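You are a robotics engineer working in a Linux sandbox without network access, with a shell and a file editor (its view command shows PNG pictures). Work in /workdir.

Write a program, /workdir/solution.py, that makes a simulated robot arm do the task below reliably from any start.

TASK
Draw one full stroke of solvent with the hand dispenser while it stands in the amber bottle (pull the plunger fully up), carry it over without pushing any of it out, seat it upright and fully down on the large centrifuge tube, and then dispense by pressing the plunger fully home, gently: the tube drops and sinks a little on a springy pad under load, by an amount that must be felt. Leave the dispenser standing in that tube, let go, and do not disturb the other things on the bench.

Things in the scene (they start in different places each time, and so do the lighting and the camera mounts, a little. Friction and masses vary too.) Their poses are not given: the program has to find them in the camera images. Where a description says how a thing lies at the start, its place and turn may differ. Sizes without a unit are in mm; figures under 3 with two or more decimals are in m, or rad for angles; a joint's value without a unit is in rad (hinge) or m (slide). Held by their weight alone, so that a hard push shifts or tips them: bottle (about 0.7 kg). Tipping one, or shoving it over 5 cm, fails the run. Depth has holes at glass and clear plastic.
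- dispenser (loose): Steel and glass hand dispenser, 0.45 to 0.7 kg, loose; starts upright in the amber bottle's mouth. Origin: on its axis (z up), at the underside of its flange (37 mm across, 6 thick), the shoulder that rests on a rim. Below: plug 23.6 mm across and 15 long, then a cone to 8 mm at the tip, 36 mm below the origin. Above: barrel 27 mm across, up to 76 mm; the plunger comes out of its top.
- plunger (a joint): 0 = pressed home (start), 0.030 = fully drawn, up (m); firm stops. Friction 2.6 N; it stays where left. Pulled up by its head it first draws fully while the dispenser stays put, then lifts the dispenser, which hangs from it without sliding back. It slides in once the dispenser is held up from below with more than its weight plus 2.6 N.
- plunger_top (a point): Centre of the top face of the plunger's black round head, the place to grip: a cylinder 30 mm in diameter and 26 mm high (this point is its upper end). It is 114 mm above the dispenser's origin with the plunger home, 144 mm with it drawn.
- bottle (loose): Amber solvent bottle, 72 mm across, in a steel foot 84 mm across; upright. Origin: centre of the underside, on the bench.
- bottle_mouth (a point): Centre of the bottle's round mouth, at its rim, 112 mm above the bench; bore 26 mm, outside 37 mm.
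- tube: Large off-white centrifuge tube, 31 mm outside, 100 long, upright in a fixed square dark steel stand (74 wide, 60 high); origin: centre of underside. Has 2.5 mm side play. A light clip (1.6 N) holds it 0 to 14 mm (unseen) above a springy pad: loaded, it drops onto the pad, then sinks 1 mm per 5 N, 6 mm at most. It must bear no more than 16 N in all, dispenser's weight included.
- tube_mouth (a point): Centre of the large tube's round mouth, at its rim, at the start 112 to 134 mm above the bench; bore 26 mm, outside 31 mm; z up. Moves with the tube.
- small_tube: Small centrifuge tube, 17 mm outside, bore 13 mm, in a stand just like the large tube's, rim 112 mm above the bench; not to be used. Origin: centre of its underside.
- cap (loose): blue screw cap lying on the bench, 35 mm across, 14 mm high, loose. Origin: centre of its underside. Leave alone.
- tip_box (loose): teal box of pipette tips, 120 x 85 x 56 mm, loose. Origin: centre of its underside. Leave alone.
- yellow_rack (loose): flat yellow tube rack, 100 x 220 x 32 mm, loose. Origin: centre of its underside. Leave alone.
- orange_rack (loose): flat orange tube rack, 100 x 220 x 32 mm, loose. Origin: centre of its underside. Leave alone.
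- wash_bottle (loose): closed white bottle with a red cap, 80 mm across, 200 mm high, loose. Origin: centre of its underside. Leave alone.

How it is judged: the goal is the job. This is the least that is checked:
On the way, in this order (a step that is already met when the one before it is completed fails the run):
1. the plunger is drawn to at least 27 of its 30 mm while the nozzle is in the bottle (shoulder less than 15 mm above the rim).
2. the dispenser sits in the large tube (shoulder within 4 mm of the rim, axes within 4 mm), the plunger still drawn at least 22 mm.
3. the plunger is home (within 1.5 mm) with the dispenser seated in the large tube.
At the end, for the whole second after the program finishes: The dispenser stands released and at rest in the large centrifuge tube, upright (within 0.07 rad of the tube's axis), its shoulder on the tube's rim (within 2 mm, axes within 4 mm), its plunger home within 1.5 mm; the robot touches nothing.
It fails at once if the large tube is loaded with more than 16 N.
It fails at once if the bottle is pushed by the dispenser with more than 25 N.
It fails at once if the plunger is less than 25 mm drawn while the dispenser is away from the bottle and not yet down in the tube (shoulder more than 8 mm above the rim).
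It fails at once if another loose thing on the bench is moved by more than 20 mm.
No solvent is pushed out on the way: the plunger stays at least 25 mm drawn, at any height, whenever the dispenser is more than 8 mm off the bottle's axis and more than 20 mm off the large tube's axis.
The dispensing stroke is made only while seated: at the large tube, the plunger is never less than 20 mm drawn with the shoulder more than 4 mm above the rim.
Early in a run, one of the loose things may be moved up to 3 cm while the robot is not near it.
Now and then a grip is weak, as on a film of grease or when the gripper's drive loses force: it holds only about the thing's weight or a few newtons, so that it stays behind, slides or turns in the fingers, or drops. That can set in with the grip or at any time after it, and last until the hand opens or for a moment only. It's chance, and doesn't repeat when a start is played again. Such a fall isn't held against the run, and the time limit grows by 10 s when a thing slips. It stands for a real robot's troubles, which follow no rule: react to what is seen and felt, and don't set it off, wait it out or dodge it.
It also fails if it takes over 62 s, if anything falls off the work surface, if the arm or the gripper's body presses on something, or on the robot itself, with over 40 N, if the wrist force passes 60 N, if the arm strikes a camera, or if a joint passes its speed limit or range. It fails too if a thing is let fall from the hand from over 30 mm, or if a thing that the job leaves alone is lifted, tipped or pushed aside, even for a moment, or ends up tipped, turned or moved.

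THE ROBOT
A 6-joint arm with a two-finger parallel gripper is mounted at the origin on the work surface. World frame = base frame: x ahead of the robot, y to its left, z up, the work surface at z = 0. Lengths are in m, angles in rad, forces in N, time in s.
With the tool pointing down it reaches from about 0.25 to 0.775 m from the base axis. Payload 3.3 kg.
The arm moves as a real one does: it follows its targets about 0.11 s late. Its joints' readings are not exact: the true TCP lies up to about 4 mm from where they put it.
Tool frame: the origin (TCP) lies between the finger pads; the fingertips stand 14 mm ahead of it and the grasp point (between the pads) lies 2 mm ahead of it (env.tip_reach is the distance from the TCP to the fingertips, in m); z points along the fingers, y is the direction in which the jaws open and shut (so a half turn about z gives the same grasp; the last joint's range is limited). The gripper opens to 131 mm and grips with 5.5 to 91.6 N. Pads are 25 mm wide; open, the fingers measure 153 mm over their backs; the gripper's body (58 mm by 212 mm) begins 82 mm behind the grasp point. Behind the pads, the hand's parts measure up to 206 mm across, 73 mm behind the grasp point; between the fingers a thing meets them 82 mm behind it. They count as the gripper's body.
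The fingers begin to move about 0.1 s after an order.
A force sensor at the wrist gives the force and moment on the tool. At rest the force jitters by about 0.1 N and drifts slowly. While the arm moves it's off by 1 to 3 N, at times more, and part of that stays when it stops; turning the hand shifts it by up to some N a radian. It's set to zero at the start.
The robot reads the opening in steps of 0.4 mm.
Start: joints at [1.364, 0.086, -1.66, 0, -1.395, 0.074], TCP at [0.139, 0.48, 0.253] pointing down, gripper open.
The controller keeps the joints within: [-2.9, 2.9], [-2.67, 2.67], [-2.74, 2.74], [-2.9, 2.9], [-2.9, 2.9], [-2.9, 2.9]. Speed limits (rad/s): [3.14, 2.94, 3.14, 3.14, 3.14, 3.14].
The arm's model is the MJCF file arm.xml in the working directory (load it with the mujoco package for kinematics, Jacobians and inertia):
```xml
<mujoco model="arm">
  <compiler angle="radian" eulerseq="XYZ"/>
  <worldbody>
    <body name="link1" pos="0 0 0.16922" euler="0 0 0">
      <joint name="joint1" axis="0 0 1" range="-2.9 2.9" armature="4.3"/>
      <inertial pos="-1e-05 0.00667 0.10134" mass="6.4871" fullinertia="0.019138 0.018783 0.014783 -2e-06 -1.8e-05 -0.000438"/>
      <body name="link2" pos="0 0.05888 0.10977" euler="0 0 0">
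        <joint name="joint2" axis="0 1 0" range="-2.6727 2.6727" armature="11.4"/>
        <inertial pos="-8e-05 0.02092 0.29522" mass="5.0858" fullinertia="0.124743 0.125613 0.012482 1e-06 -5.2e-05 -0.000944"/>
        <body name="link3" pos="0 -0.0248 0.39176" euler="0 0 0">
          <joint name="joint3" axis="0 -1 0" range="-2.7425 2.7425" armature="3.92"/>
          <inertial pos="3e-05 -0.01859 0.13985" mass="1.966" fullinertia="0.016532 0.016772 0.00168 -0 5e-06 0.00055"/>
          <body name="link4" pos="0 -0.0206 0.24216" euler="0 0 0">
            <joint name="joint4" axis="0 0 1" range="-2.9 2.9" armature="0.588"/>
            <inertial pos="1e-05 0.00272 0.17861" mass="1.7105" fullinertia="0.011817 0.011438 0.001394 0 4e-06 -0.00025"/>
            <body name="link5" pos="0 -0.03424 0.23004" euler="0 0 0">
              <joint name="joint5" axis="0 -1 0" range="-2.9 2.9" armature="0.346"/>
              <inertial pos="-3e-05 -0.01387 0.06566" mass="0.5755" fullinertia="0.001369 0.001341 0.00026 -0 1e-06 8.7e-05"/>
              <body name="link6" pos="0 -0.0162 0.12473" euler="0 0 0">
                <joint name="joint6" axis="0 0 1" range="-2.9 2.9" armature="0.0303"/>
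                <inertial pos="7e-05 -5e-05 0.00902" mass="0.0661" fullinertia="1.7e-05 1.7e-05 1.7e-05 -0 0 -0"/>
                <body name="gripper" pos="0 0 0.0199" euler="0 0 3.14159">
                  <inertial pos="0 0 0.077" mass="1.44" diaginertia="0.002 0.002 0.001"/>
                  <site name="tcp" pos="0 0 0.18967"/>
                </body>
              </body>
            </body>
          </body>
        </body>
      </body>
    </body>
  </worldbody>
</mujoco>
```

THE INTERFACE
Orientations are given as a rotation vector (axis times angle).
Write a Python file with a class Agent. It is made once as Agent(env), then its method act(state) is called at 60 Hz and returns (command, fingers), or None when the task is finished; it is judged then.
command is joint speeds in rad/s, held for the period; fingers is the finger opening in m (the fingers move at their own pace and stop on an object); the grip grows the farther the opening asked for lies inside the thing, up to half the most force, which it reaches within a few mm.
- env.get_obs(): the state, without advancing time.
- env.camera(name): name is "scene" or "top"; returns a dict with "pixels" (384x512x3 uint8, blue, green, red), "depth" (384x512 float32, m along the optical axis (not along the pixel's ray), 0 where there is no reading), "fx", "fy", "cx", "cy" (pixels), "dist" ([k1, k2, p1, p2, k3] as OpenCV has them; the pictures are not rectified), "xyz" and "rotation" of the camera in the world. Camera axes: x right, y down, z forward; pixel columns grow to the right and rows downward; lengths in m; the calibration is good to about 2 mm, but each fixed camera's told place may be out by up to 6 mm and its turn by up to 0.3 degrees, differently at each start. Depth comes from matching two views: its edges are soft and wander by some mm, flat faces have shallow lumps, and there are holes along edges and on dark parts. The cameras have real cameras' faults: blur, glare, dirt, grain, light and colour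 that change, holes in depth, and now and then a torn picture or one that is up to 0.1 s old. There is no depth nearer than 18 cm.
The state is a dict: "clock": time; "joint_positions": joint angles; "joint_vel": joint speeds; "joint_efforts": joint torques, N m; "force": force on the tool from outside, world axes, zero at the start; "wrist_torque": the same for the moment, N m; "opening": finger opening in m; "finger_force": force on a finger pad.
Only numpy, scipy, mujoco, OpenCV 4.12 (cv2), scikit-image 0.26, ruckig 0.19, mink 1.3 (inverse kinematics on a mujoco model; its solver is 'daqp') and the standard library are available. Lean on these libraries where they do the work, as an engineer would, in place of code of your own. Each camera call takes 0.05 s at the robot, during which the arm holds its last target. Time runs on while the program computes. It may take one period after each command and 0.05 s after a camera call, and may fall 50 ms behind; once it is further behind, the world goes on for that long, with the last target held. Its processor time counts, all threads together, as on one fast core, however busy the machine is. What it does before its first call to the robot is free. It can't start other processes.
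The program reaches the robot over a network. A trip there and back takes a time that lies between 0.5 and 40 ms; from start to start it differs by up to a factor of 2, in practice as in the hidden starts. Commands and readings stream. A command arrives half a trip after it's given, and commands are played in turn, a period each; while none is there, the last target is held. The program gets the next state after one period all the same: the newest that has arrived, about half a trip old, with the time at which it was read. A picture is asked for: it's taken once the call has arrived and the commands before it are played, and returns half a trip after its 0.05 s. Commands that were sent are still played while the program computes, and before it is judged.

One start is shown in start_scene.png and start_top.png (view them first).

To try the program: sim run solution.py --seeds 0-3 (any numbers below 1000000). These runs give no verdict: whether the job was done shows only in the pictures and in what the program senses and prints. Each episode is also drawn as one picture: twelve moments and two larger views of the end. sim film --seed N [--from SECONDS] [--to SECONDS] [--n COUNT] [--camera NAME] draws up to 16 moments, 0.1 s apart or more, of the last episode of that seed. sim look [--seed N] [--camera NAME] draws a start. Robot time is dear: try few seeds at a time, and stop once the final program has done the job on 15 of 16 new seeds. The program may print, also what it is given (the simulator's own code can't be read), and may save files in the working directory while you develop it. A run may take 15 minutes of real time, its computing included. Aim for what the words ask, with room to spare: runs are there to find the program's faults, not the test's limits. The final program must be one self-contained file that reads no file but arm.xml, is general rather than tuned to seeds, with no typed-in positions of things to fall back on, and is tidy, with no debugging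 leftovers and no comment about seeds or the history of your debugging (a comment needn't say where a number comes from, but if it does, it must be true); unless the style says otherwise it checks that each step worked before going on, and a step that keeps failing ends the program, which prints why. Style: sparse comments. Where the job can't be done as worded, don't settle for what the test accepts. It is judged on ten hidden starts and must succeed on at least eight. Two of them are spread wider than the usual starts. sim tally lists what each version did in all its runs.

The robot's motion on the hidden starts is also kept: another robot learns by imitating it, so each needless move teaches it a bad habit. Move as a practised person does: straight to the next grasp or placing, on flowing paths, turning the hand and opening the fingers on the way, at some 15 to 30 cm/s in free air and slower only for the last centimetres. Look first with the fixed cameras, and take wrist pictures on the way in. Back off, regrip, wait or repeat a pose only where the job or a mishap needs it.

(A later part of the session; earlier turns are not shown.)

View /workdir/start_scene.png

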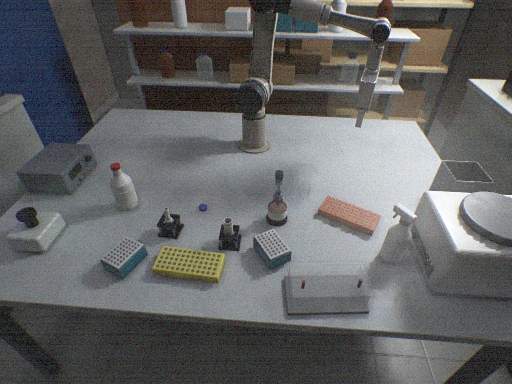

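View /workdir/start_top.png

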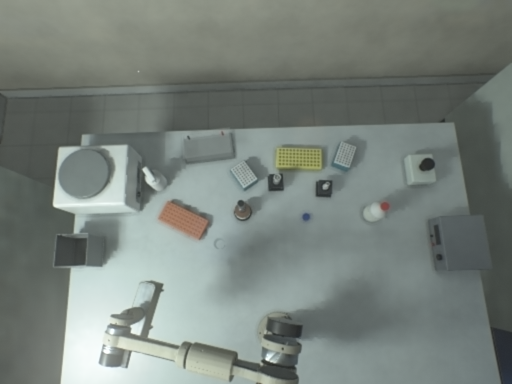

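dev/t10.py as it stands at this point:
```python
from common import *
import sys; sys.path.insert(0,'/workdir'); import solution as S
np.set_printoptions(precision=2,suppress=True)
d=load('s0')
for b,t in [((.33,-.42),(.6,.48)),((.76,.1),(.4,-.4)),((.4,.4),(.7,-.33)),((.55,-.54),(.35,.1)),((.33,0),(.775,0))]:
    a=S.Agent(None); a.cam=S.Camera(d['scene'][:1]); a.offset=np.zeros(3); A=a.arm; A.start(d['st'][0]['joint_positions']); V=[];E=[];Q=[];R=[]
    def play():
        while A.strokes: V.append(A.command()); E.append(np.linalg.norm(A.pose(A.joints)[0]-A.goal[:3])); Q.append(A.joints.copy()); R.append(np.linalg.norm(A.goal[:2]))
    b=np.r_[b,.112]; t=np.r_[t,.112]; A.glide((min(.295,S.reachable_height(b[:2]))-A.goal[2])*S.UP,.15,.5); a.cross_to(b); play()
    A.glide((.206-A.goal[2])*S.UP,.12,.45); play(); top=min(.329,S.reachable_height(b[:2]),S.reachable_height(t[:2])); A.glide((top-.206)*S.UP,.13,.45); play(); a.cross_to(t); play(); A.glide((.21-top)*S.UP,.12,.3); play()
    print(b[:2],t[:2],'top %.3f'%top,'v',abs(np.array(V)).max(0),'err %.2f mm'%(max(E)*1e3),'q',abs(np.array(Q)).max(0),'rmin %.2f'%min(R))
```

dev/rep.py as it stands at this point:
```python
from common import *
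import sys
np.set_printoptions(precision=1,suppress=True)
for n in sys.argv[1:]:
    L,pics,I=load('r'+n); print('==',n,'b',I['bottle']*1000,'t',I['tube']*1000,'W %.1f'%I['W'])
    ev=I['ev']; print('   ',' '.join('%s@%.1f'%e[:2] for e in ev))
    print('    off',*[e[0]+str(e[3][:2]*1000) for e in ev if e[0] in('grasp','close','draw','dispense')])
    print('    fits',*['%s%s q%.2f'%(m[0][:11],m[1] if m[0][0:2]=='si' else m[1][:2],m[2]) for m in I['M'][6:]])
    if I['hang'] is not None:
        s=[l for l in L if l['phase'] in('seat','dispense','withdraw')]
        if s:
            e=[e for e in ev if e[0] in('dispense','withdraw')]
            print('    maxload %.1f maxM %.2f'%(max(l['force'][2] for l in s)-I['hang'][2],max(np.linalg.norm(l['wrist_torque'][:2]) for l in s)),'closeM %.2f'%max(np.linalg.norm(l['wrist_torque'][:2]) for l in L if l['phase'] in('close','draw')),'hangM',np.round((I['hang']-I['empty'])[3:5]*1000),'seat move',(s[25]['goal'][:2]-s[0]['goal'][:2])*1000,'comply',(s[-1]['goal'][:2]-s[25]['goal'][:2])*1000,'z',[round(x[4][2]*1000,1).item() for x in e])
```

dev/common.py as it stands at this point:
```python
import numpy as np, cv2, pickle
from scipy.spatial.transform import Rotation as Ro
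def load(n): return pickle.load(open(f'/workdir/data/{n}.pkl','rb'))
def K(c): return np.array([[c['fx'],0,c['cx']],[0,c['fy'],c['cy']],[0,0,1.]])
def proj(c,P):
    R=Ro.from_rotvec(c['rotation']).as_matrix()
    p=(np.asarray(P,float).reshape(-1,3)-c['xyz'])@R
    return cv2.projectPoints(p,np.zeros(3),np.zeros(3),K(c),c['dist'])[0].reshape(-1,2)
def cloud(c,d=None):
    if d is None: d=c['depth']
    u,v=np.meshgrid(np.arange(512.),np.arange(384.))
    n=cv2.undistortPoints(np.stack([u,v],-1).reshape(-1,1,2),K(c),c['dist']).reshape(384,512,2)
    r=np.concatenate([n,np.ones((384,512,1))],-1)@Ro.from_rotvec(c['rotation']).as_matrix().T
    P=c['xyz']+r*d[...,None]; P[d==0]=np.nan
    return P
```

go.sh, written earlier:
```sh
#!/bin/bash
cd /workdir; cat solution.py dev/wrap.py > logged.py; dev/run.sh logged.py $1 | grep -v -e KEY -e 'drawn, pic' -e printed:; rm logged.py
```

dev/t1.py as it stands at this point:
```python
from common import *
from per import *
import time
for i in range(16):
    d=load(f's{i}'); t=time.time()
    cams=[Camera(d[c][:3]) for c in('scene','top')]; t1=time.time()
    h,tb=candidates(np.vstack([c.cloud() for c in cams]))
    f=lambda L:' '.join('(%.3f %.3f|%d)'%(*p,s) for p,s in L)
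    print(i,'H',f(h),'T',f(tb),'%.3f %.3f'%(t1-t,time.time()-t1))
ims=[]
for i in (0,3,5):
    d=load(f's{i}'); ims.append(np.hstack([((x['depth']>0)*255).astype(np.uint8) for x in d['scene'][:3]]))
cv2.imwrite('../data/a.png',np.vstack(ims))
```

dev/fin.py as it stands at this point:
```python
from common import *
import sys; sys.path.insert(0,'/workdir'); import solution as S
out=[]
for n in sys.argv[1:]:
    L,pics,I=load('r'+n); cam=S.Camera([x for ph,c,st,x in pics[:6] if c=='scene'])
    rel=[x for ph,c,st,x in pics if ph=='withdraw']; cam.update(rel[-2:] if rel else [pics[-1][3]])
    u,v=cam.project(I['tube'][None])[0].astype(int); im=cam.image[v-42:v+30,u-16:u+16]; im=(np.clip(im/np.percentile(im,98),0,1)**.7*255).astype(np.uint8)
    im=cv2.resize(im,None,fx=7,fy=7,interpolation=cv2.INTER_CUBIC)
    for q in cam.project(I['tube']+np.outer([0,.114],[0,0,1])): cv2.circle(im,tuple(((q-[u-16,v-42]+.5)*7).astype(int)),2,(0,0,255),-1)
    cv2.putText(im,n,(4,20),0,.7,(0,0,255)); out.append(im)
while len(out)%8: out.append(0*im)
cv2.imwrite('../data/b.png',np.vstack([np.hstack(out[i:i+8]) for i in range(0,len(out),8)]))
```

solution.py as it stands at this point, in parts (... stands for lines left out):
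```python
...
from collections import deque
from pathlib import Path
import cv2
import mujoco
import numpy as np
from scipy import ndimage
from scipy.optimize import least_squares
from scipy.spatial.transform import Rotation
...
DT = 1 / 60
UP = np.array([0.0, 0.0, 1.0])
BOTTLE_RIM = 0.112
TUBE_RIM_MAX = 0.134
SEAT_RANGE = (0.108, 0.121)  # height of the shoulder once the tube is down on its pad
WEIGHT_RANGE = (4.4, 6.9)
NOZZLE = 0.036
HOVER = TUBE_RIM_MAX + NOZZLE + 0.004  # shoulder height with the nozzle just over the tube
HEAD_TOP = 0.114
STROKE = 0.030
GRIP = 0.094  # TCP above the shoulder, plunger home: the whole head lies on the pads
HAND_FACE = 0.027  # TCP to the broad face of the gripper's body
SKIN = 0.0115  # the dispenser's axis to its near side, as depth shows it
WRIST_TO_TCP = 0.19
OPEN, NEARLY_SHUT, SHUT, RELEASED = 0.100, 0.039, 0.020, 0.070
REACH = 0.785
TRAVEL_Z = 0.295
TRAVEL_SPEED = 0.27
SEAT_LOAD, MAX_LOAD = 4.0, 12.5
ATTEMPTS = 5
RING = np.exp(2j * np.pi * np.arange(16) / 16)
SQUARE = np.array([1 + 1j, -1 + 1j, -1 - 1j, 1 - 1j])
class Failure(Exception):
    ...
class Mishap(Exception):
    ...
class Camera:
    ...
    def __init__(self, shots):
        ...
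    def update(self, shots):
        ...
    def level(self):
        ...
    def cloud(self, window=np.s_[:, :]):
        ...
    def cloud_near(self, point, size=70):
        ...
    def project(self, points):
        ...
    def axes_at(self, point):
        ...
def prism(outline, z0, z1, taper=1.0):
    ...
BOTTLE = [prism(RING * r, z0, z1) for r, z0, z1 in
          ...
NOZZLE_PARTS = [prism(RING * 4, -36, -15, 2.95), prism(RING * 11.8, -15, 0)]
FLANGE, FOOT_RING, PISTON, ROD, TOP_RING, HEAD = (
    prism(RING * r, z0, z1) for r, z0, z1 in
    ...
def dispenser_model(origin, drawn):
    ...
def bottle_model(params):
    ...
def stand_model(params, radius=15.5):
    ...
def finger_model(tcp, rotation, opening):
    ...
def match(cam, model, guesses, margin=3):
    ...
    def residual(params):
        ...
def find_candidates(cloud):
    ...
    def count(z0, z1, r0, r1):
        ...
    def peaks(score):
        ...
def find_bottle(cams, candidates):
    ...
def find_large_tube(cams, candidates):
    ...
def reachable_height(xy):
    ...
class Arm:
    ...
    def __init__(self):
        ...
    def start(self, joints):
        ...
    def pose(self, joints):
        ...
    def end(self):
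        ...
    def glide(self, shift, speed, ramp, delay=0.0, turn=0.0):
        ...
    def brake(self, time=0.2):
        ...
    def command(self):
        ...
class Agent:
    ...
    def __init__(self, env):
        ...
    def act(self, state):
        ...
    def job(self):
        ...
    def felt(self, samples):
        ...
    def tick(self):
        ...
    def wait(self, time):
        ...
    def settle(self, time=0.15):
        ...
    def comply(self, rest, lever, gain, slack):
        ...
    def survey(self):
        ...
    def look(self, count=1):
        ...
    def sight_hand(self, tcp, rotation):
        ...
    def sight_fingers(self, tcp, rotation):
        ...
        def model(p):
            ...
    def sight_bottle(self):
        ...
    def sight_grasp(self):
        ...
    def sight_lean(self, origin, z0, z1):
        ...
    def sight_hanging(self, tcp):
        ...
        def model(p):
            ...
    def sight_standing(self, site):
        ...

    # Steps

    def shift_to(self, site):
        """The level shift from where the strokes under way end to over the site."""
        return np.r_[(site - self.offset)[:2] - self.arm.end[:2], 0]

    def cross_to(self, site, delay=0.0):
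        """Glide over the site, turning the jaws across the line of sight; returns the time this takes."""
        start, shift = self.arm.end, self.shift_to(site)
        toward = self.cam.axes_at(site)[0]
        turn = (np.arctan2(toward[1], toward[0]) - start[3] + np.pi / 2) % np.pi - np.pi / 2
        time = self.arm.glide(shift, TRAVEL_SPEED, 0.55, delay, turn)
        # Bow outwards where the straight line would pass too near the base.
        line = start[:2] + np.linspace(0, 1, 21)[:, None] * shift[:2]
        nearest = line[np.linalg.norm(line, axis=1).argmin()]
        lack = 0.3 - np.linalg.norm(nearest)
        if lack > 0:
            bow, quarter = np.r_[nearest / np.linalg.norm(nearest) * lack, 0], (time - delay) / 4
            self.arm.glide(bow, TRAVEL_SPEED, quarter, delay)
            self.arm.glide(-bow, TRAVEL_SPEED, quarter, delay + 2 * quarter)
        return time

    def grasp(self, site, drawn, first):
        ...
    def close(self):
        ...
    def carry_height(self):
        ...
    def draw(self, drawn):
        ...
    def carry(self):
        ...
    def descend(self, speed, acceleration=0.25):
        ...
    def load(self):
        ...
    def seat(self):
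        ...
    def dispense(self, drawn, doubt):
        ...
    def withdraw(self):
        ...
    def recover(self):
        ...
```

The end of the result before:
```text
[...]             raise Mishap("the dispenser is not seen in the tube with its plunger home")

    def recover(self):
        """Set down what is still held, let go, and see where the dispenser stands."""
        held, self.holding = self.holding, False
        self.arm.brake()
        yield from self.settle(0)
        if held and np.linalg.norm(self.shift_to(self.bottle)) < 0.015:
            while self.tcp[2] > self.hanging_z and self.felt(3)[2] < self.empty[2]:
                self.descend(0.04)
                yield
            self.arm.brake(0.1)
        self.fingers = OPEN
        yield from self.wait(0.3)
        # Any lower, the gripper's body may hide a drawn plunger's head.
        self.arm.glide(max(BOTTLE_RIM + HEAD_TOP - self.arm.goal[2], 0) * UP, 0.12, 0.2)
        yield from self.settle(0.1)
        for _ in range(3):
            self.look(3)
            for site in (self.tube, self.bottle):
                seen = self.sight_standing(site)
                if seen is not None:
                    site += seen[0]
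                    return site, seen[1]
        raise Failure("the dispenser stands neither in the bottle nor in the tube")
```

```bash
cd /workdir; python - <<'E'
s=open('solution.py').read()
for a,b in [("def cross_to(self, site, delay=0.0)","def cross_to(self, site)"),("0.55, delay, turn)","0.55, turn=turn)"),("(time - delay) / 4","time / 4"),("quarter, delay)","quarter)"),("quarter, delay + 2 * quarter)","quarter, 2 * quarter)")]:
    assert s.count(a)==1,a; s=s.replace(a,b)
open('solution.py','w').write(s)
E
md5sum solution.py; cd dev; python t10.py | head -1; ./go.sh 2000-2011; python rep.py $(seq 2000 2011) | grep -e == -e fits -e maxload; python fin.py $(seq 2000 2011)
```

View /workdir/data/b.png

```text
1e4c2ad9d7b485eefacaf5dc0f425a66  solution.py
[ 0.33 -0.42] [0.6  0.48] top 0.327 v [0.9  0.91 1.46 0.01 0.56 0.87] err 0.10 mm q [1.36 0.97 2.04 0.   1.92 1.31] rmin 0.30
seed 2000: ran (13.86 s, 0.12 s of it while the program computed)
  peaks (forces smoothed over 0.04 s; joint_speed as a share of its limit): {'wrist_N': 7.05, 'joint_speed': 0.25}
    Done: the dispenser stands in the large tube, its plunger home.
seed 2001: ran (13.03 s, 0.12 s of it while the program computed)
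  peaks (forces smoothed over 0.04 s; joint_speed as a share of its limit): {'wrist_N': 10.26, 'joint_speed': 0.21}
    Done: the dispenser stands in the large tube, its plunger home.
seed 2002: ran (14.12 s, 0.12 s of it while the program computed)
  peaks (forces smoothed over 0.04 s; joint_speed as a share of its limit): {'wrist_N': 7.68, 'joint_speed': 0.25}
    Done: the dispenser stands in the large tube, its plunger home.
seed 2003: ran (14.33 s, 0.12 s of it while the program computed)
  peaks (forces smoothed over 0.04 s; joint_speed as a share of its limit): {'wrist_N': 6.91, 'joint_speed': 0.24}
    Done: the dispenser stands in the large tube, its plunger home.
seed 2004: ran (12.97 s, 0.15 s of it while the program computed)
  peaks (forces smoothed over 0.04 s; joint_speed as a share of its limit): {'wrist_N': 6.81, 'joint_speed': 0.25}
    Done: the dispenser stands in the large tube, its plunger home.
seed 2005: ran (14.51 s, 0.09 s of it while the program computed)
  peaks (forces smoothed over 0.04 s; joint_speed as a share of its limit): {'wrist_N': 6.7, 'joint_speed': 0.24}
    Done: the dispenser stands in the large tube, its plunger home.
seed 2006: ran (14.23 s, 0.1 s of it while the program computed)
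  peaks (forces smoothed over 0.04 s; joint_speed as a share of its limit): {'wrist_N': 6.3, 'joint_speed': 0.26}
    Done: the dispenser stands in the large tube, its plunger home.
seed 2007: ran (13.72 s, 0.12 s of it while the program computed)
  peaks (forces smoothed over 0.04 s; joint_speed as a share of its limit): {'wrist_N': 6.32, 'joint_speed': 0.26}
    Done: the dispenser stands in the large tube, its plunger home.
seed 2008: ran (13.28 s, 0.09 s of it while the program computed)
  peaks (forces smoothed over 0.04 s; joint_speed as a share of its limit): {'wrist_N': 6.77, 'joint_speed': 0.29}
    Done: the dispenser stands in the large tube, its plunger home.
seed 2009: ran (13.81 s, 0.12 s of it while the program computed)
  peaks (forces smoothed over 0.04 s; joint_speed as a share of its limit): {'wrist_N': 8.16, 'joint_speed': 0.27}
    Done: the dispenser stands in the large tube, its plunger home.
seed 2010: ran (14.47 s, 0.12 s of it while the program computed)
  peaks (forces smoothed over 0.04 s; joint_speed as a share of its limit): {'wrist_N': 7.9, 'joint_speed': 0.25}
    Done: the dispenser stands in the large tube, its plunger home.
seed 2011: ran (15.21 s, 0.15 s of it while the program computed)
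  peaks (forces smoothed over 0.04 s; joint_speed as a share of its limit): {'wrist_N': 7.36, 'joint_speed': 0.27}
    Done: the dispenser stands in the large tube, its plunger home.
12 run
== 2000 b [549.4  85.3 112. ] t [ 487.9 -227.6  116.4] W 5.5
    fits sight_finge[-2.3] q0.69 bottle_mode[549.4, 85.3] q0.82 sight_hangi[3.0, 122.8] q0.66 sight_stand[0.7, 0.9] q0.81
    maxload 11.1 maxM 0.21 closeM 0.74 hangM [ 26. -26.] seat move [ 2.  -2.4] comply [ 0.5 -0. ] z [242.4, 211.6]
== 2001 b [544.9 254.4 112. ] t [475.4  82.9 115.1] W 5.6
    fits sight_finge[-1.3] q0.62 bottle_mode[544.9, 254.4] q0.84 sight_hangi[1.7, 122.6] q0.65 sight_stand[-0.2, -0.7] q0.77
    maxload 11.3 maxM 0.18 closeM 0.84 hangM [ 12. -24.] seat move [ 1.6 -1.6] comply [0.1 0.1] z [241.1, 210.2]
== 2002 b [524.7 375.7 112. ] t [ 551.2 -125.7  111.4] W 6.4
    fits sight_finge[-1.5] q0.62 bottle_mode[524.7, 375.7] q0.74 sight_hangi[-0.4, 123.0] q0.75 sight_stand[-1.5, -0.6] q0.90
    maxload 11.8 maxM 0.33 closeM 0.61 hangM [16. -8.] seat move [1.3 0.8] comply [ 0.8 -1.1] z [237.4, 206.3]
== 2003 b [601.7 247.  112. ] t [ 622.7 -231.9  115. ] W 5.2
    fits sight_finge[3.6] q0.64 bottle_mode[601.7, 247.0] q0.80 sight_hangi[1.7, 122.9] q0.72 sight_stand[-0.3, 0.3] q0.90
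    maxload 10.8 maxM 0.28 closeM 0.44 hangM [  9. -21.] seat move [ 2.6 -0.7] comply [ 0.1 -0.3] z [241.0, 210.1]
== 2004 b [460.4 142.9 112. ] t [547.9 -31.6 116.5] W 5.5
    fits sight_finge[2.5] q0.58 bottle_mode[460.4, 142.9] q0.85 sight_hangi[0.2, 121.6] q0.70 sight_stand[-1.1, 1.3] q0.87
    maxload 10.9 maxM 0.26 closeM 0.32 hangM [16.  8.] seat move [-0.4 -0.2] comply [ 1.  -0.9] z [242.5, 211.7]
== 2005 b [658.7 218.8 112. ] t [ 590.7 -223.4  110.3] W 5.0
    fits sight_finge[0.1] q0.67 bottle_mode[658.7, 218.8] q0.78 sight_hangi[1.3, 123.5] q0.75 sight_stand[1.3, -0.5] q0.84
    maxload 10.3 maxM 0.28 closeM 0.53 hangM [  3. -25.] seat move [ 1.1 -1. ] comply [-0.   1.2] z [236.3, 205.6]
== 2006 b [534.4 240.4 112. ] t [ 520.4 -276.6  113.4] W 4.8
    fits sight_finge[4.0] q0.68 bottle_mode[534.4, 240.4] q0.79 sight_hangi[1.7, 122.3] q0.82 sight_stand[0.6, -0.4] q0.88
    maxload 10.2 maxM 0.38 closeM 0.52 hangM [15. -8.] seat move [ 0.1 -1.8] comply [1.6 1.1] z [239.4, 208.6]
== 2007 b [412.2 -97.1 112. ] t [ 447.2 -335.8  115.7] W 5.0
    fits sight_finge[1.9] q0.55 bottle_mode[412.2, -97.1] q0.81 sight_hangi[0.5, 122.9] q0.81 sight_stand[-0.5, -0.3] q0.89
    maxload 10.2 maxM 0.28 closeM 0.42 hangM [  2. -15.] seat move [1.9 0.3] comply [-1.  -1.3] z [241.7, 211.1]
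== 2008 b [473.2 112.7 112. ] t [634.4 248.1 112.9] W 5.0
    fits sight_finge[4.8] q0.58 bottle_mode[473.2, 112.7] q0.77 sight_hangi[-0.4, 123.4] q0.62 sight_stand[0.2, -1.2] q0.83
    maxload 10.7 maxM 0.30 closeM 0.47 hangM [21. 14.] seat move [-0.8  0.6] comply [-0.1  0.7] z [238.9, 208.1]
== 2009 b [500.4 359.4 112. ] t [ 450.  -115.4  113.5] W 6.7
    fits sight_finge[2.4] q0.58 bottle_mode[500.4, 359.4] q0.76 sight_hangi[0.8, 121.1] q0.77 sight_stand[-1.4, -0.3] q0.86
    maxload 12.4 maxM 0.28 closeM 0.43 hangM [ -7. -38.] seat move [ 3.4 -0.1] comply [ 0.4 -0.9] z [239.5, 208.6]
== 2010 b [551.9 316.2 112. ] t [ 556.3 -208.1  109. ] W 6.9
    fits sight_finge[3.4] q0.70 bottle_mode[551.9, 316.2] q0.67 sight_hangi[1.7, 123.0] q0.81 sight_stand[0.8, 0.0] q0.83
    maxload 12.1 maxM 0.28 closeM 0.65 hangM [ 16. -15.] seat move [ 2.3 -0.9] comply [-0.6  0.4] z [235.0, 203.7]
== 2011 b [ 453.7 -191.9  112. ] t [525.9 243.7 110.2] W 6.5
    fits sight_finge[3.6] q0.33 bottle_mode[453.7, -191.9] q0.77 sight_hangi[0.2, 123.9] q0.67 sight_stand[-0.6, 0.1] q0.87
    maxload 12.0 maxM 0.27 closeM 0.43 hangM [11. 64.] seat move [-2.7  0.2] comply [-0.  -0.1] z [236.2, 205.1]
```

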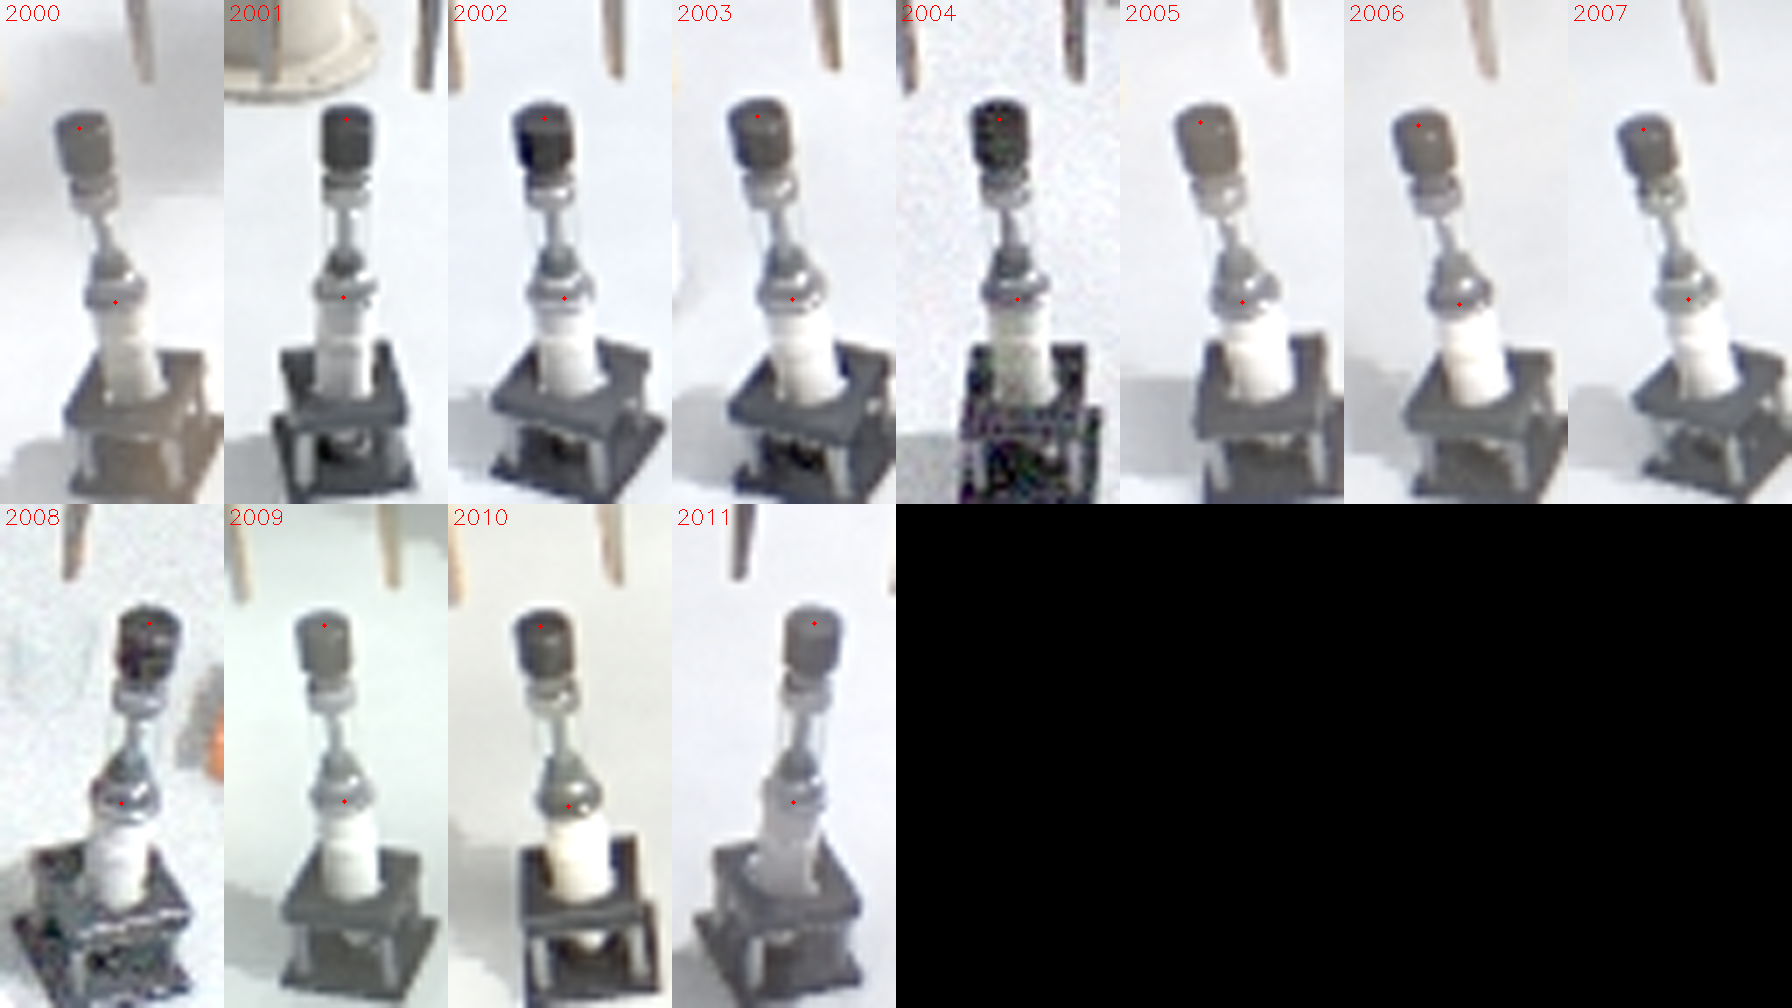

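```bash
cd /workdir; sim run solution.py --seeds 2012-2015 | tee data/last.txt; cd dev; python - <<'E'
from common import *
import re
o=[]
for n in range(2000,2012):
    L,pics,I=load(f'r{n}'); c=[l for l in L if l['phase'] in('close','draw')]
    print(n,'push on bottle %.1f + W %.1f'%(max(l['force'][2] for l in c)-I['empty'][2],I['W']))
    a=np.mean([p[3]['pixels'] for p in pics[:3]],0); b=np.mean([p[3]['pixels'] for p in pics[-2:]],0); b*=np.median(a[230:300]/(b[230:300]+1e-3),axis=(0,1))
    o.append(np.clip(128+2*(b-a),0,255).astype(np.uint8)[130:300,70:440])
cv2.imwrite('../data/a.png',cv2.resize(np.vstack([np.hstack(o[i:i+3]) for i in range(0,12,3)]),None,fx=1.6,fy=1.6))
f=re.findall(r'picture: (\S+)',open('../data/last.txt').read())
cv2.imwrite('../data/b.png',np.vstack([np.hstack([cv2.resize(cv2.imread(x)[675:,600:],None,fx=1.6,fy=1.6,interpolation=cv2.INTER_CUBIC) for x in f[i:i+2]]) for i in (0,2)]))
E
cd ..; sim tally; md5sum solution.py
```

View /workdir/data/a.png

View /workdir/data/b.png

```text
seed 2012: ran (13.84 s, 0.1 s of it while the program computed)
  peaks (forces smoothed over 0.04 s; joint_speed as a share of its limit): {'wrist_N': 6.43, 'joint_speed': 0.23}
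  printed:
    Done: the dispenser stands in the large tube, its plunger home.
seed 2013: ran (15.62 s, 0.11 s of it while the program computed)
  peaks (forces smoothed over 0.04 s; joint_speed as a share of its limit): {'wrist_N': 7.13, 'joint_speed': 0.31}
  printed:
    Done: the dispenser stands in the large tube, its plunger home.
seed 2014: ran (15.37 s, 0.1 s of it while the program computed)
  peaks (forces smoothed over 0.04 s; joint_speed as a share of its limit): {'wrist_N': 7.74, 'joint_speed': 0.25}
  printed:
    Done: the dispenser stands in the large tube, its plunger home.
seed 2015: ran (14.72 s, 0.1 s of it while the program computed)
  peaks (forces smoothed over 0.04 s; joint_speed as a share of its limit): {'wrist_N': 7.48, 'joint_speed': 0.24}
  printed:
    Done: the dispenser stands in the large tube, its plunger home.
seed 2012 drawn, picture: /workdir/pics/film_68_2012.png
seed 2013 drawn, picture: /workdir/pics/film_68_2013.png
seed 2014 drawn, picture: /workdir/pics/film_68_2014.png
seed 2015 drawn, picture: /workdir/pics/film_68_2015.png
4 run
2000 push on bottle 2.1 + W 5.5
2001 push on bottle 11.1 + W 5.6
2002 push on bottle 1.3 + W 6.4
2003 push on bottle 1.1 + W 5.2
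2004 push on bottle 1.8 + W 5.5
2005 push on bottle 6.7 + W 5.0
2006 push on bottle 1.2 + W 4.8
2007 push on bottle 0.3 + W 5.0
2008 push on bottle 1.0 + W 5.0
2009 push on bottle 1.2 + W 6.7
2010 push on bottle 0.3 + W 6.9
2011 push on bottle 4.7 + W 6.5
versions 1-8: 35 runs
version 9, logged.py: 1 runs, on seeds 12; peak wrist force 6 N, highest fall 0 mm, largest shift of a thing to be left alone 0 mm
version 10, logged.py: 1 runs, on seeds 13; peak wrist force 8 N, highest fall 2 mm, largest shift of a thing to be left alone 0 mm
version 11, logged.py: 1 runs, on seeds 14; peak wrist force 7 N, highest fall 144 mm, largest shift of a thing to be left alone 0 mm
version 12, logged.py: 1 runs, on seeds 15; peak wrist force 8 N, highest fall 8 mm, largest shift of a thing to be left alone 0 mm
version 13, logged.py: 1 runs, on seeds 6; peak wrist force 8 N, highest fall 0 mm, largest shift of a thing to be left alone 0 mm
version 14, logged.py: 1 runs, on seeds 14; peak wrist force 11 N, highest fall 3 mm, largest shift of a thing to be left alone 0 mm
version 15, logged.py: 1 runs, on seeds 13; peak wrist force 8 N, highest fall 4 mm, largest shift of a thing to be left alone 0 mm
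version 16, logged.py: 8 runs, on seeds 100-107; peak wrist force 14 N, highest fall 0 mm, largest shift of a thing to be left alone 0 mm
version 17, logged.py: 1 runs, on seeds 107; peak wrist force 6 N, highest fall 0 mm, largest shift of a thing to be left alone 0 mm
version 18, logged.py: 1 runs, on seeds 101; peak wrist force 7 N, highest fall 0 mm, largest shift of a thing to be left alone 0 mm
version 19, logged.py: 12 runs, on seeds 2000-2011; peak wrist force 10 N, highest fall 0 mm, largest shift of a thing to be left alone 0 mm
version 20, solution.py as it stands: 4 runs, on seeds 2012-2015; peak wrist force 8 N, highest fall 0 mm, largest shift of a thing to be left alone 0 mm
1e4c2ad9d7b485eefacaf5dc0f425a66  solution.py
```

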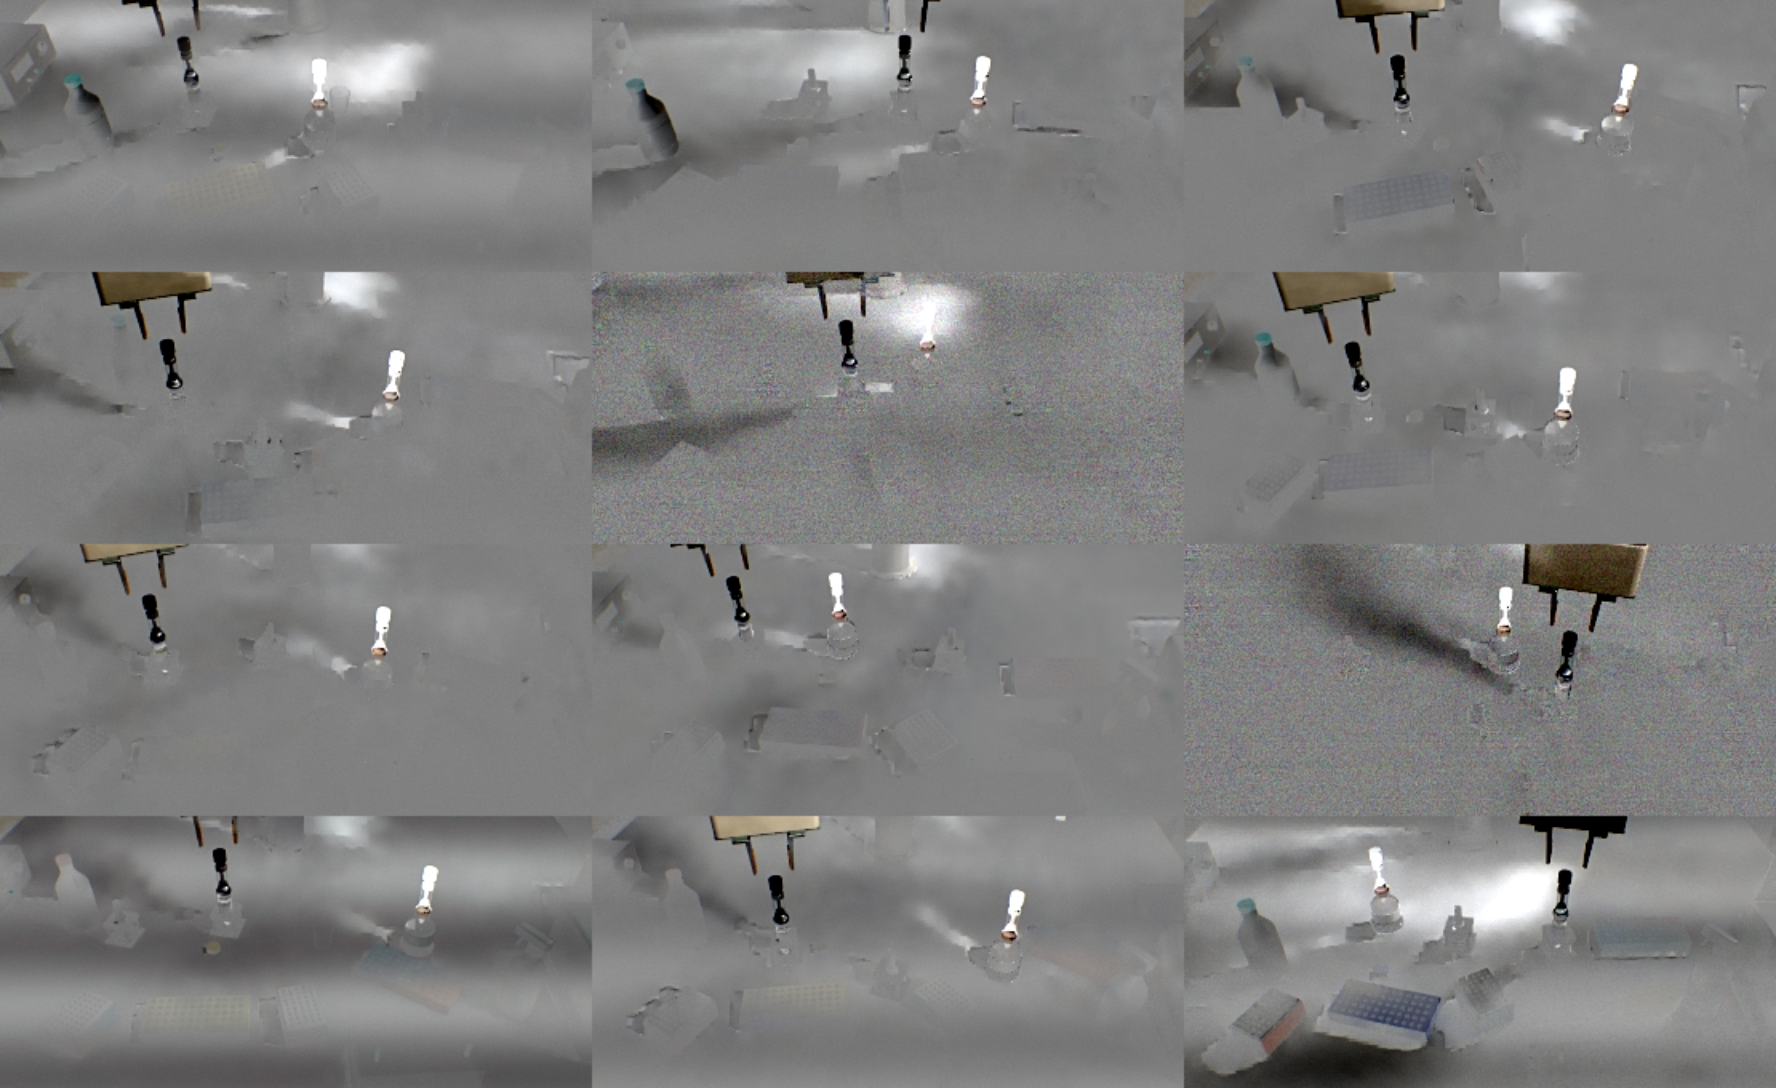

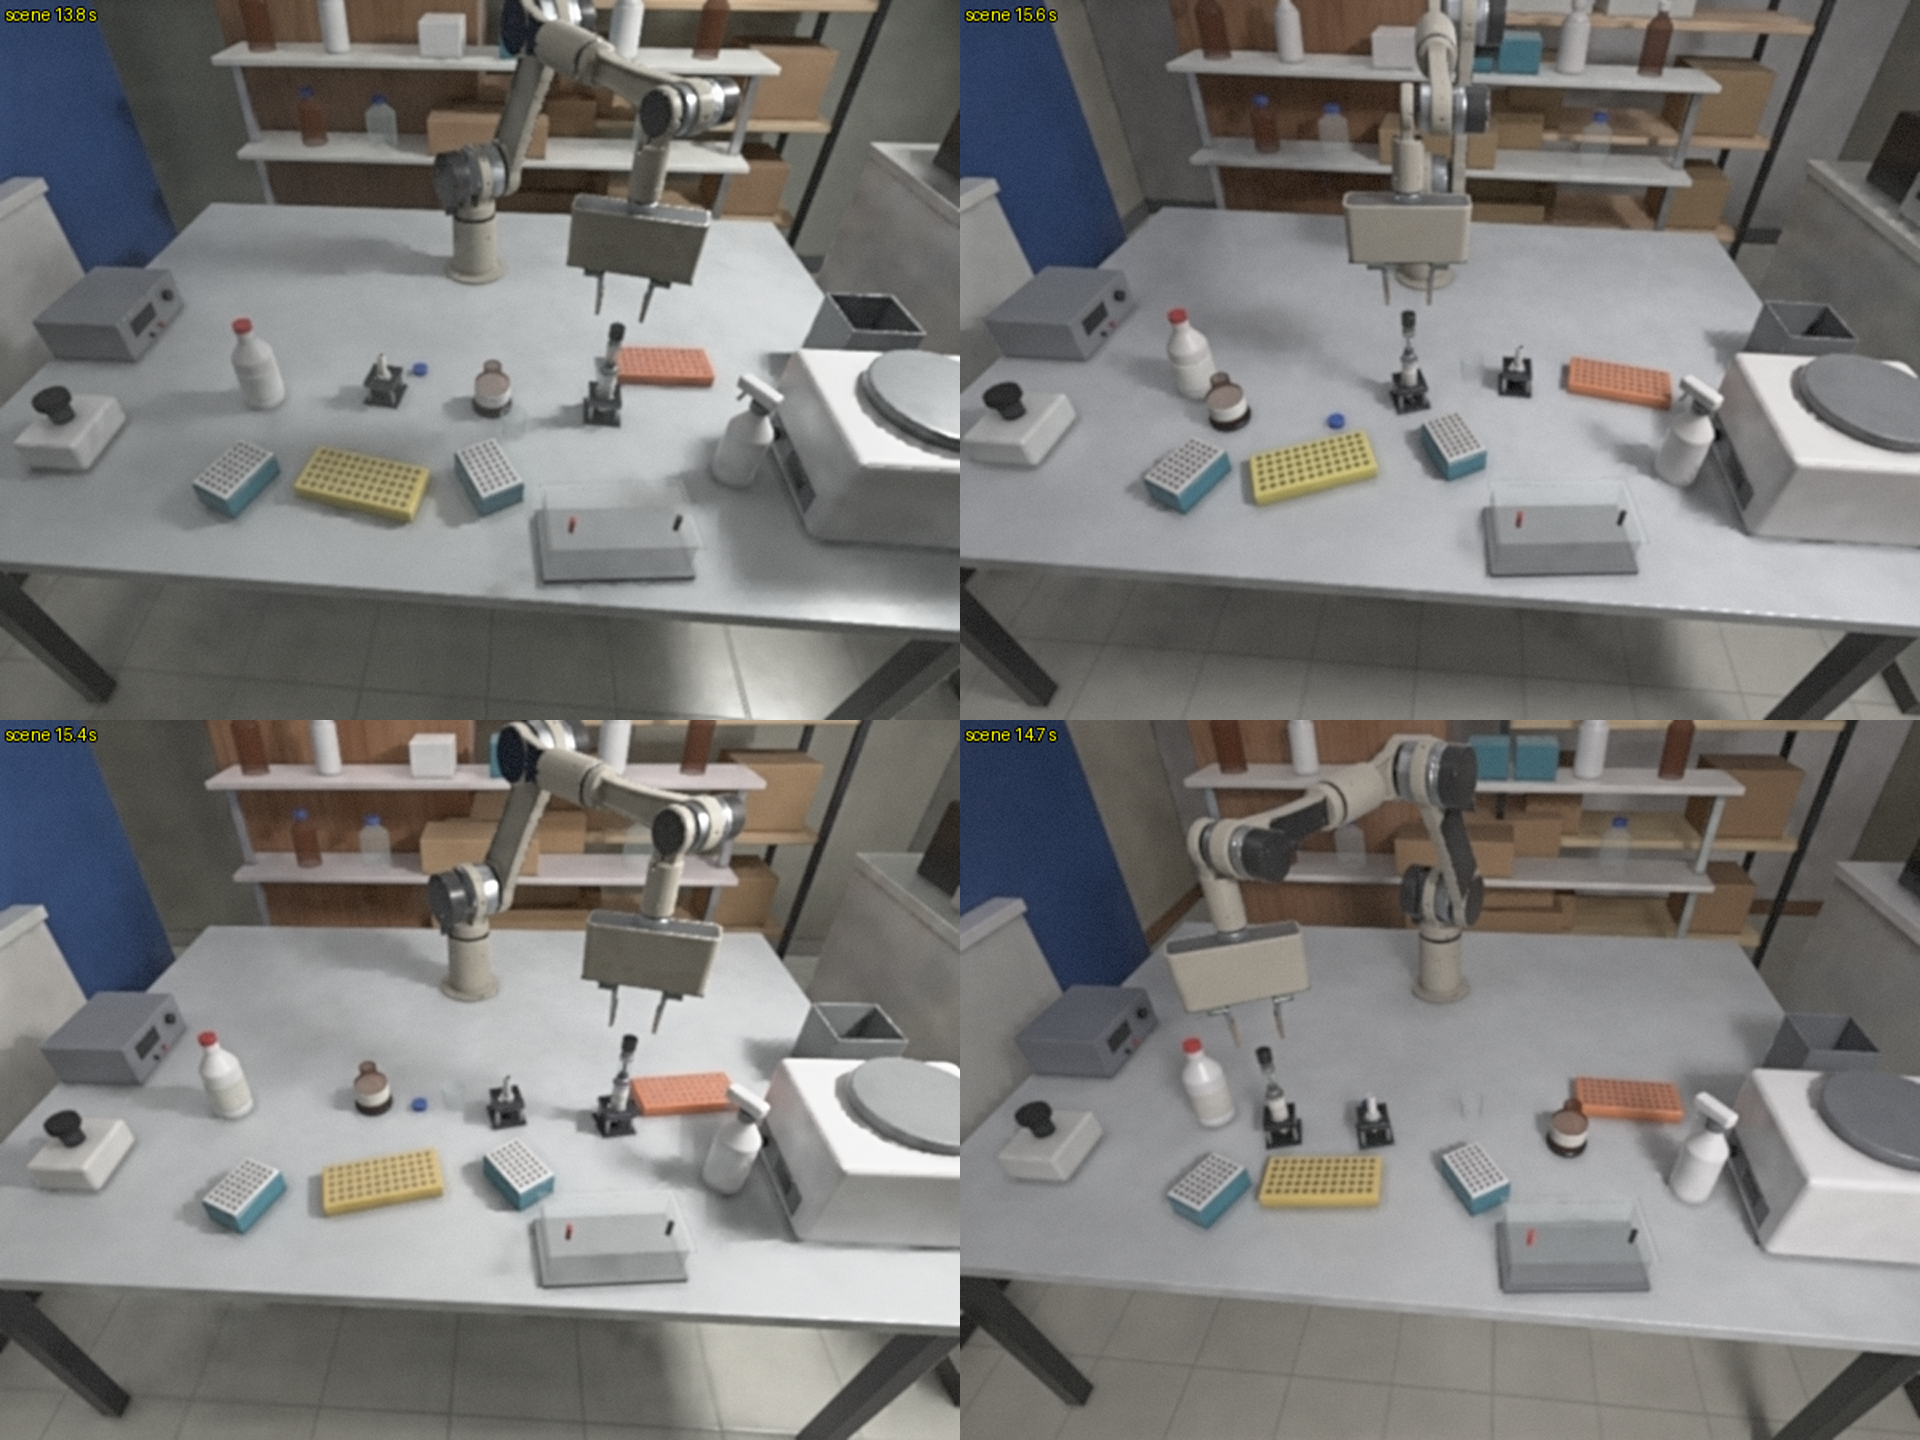

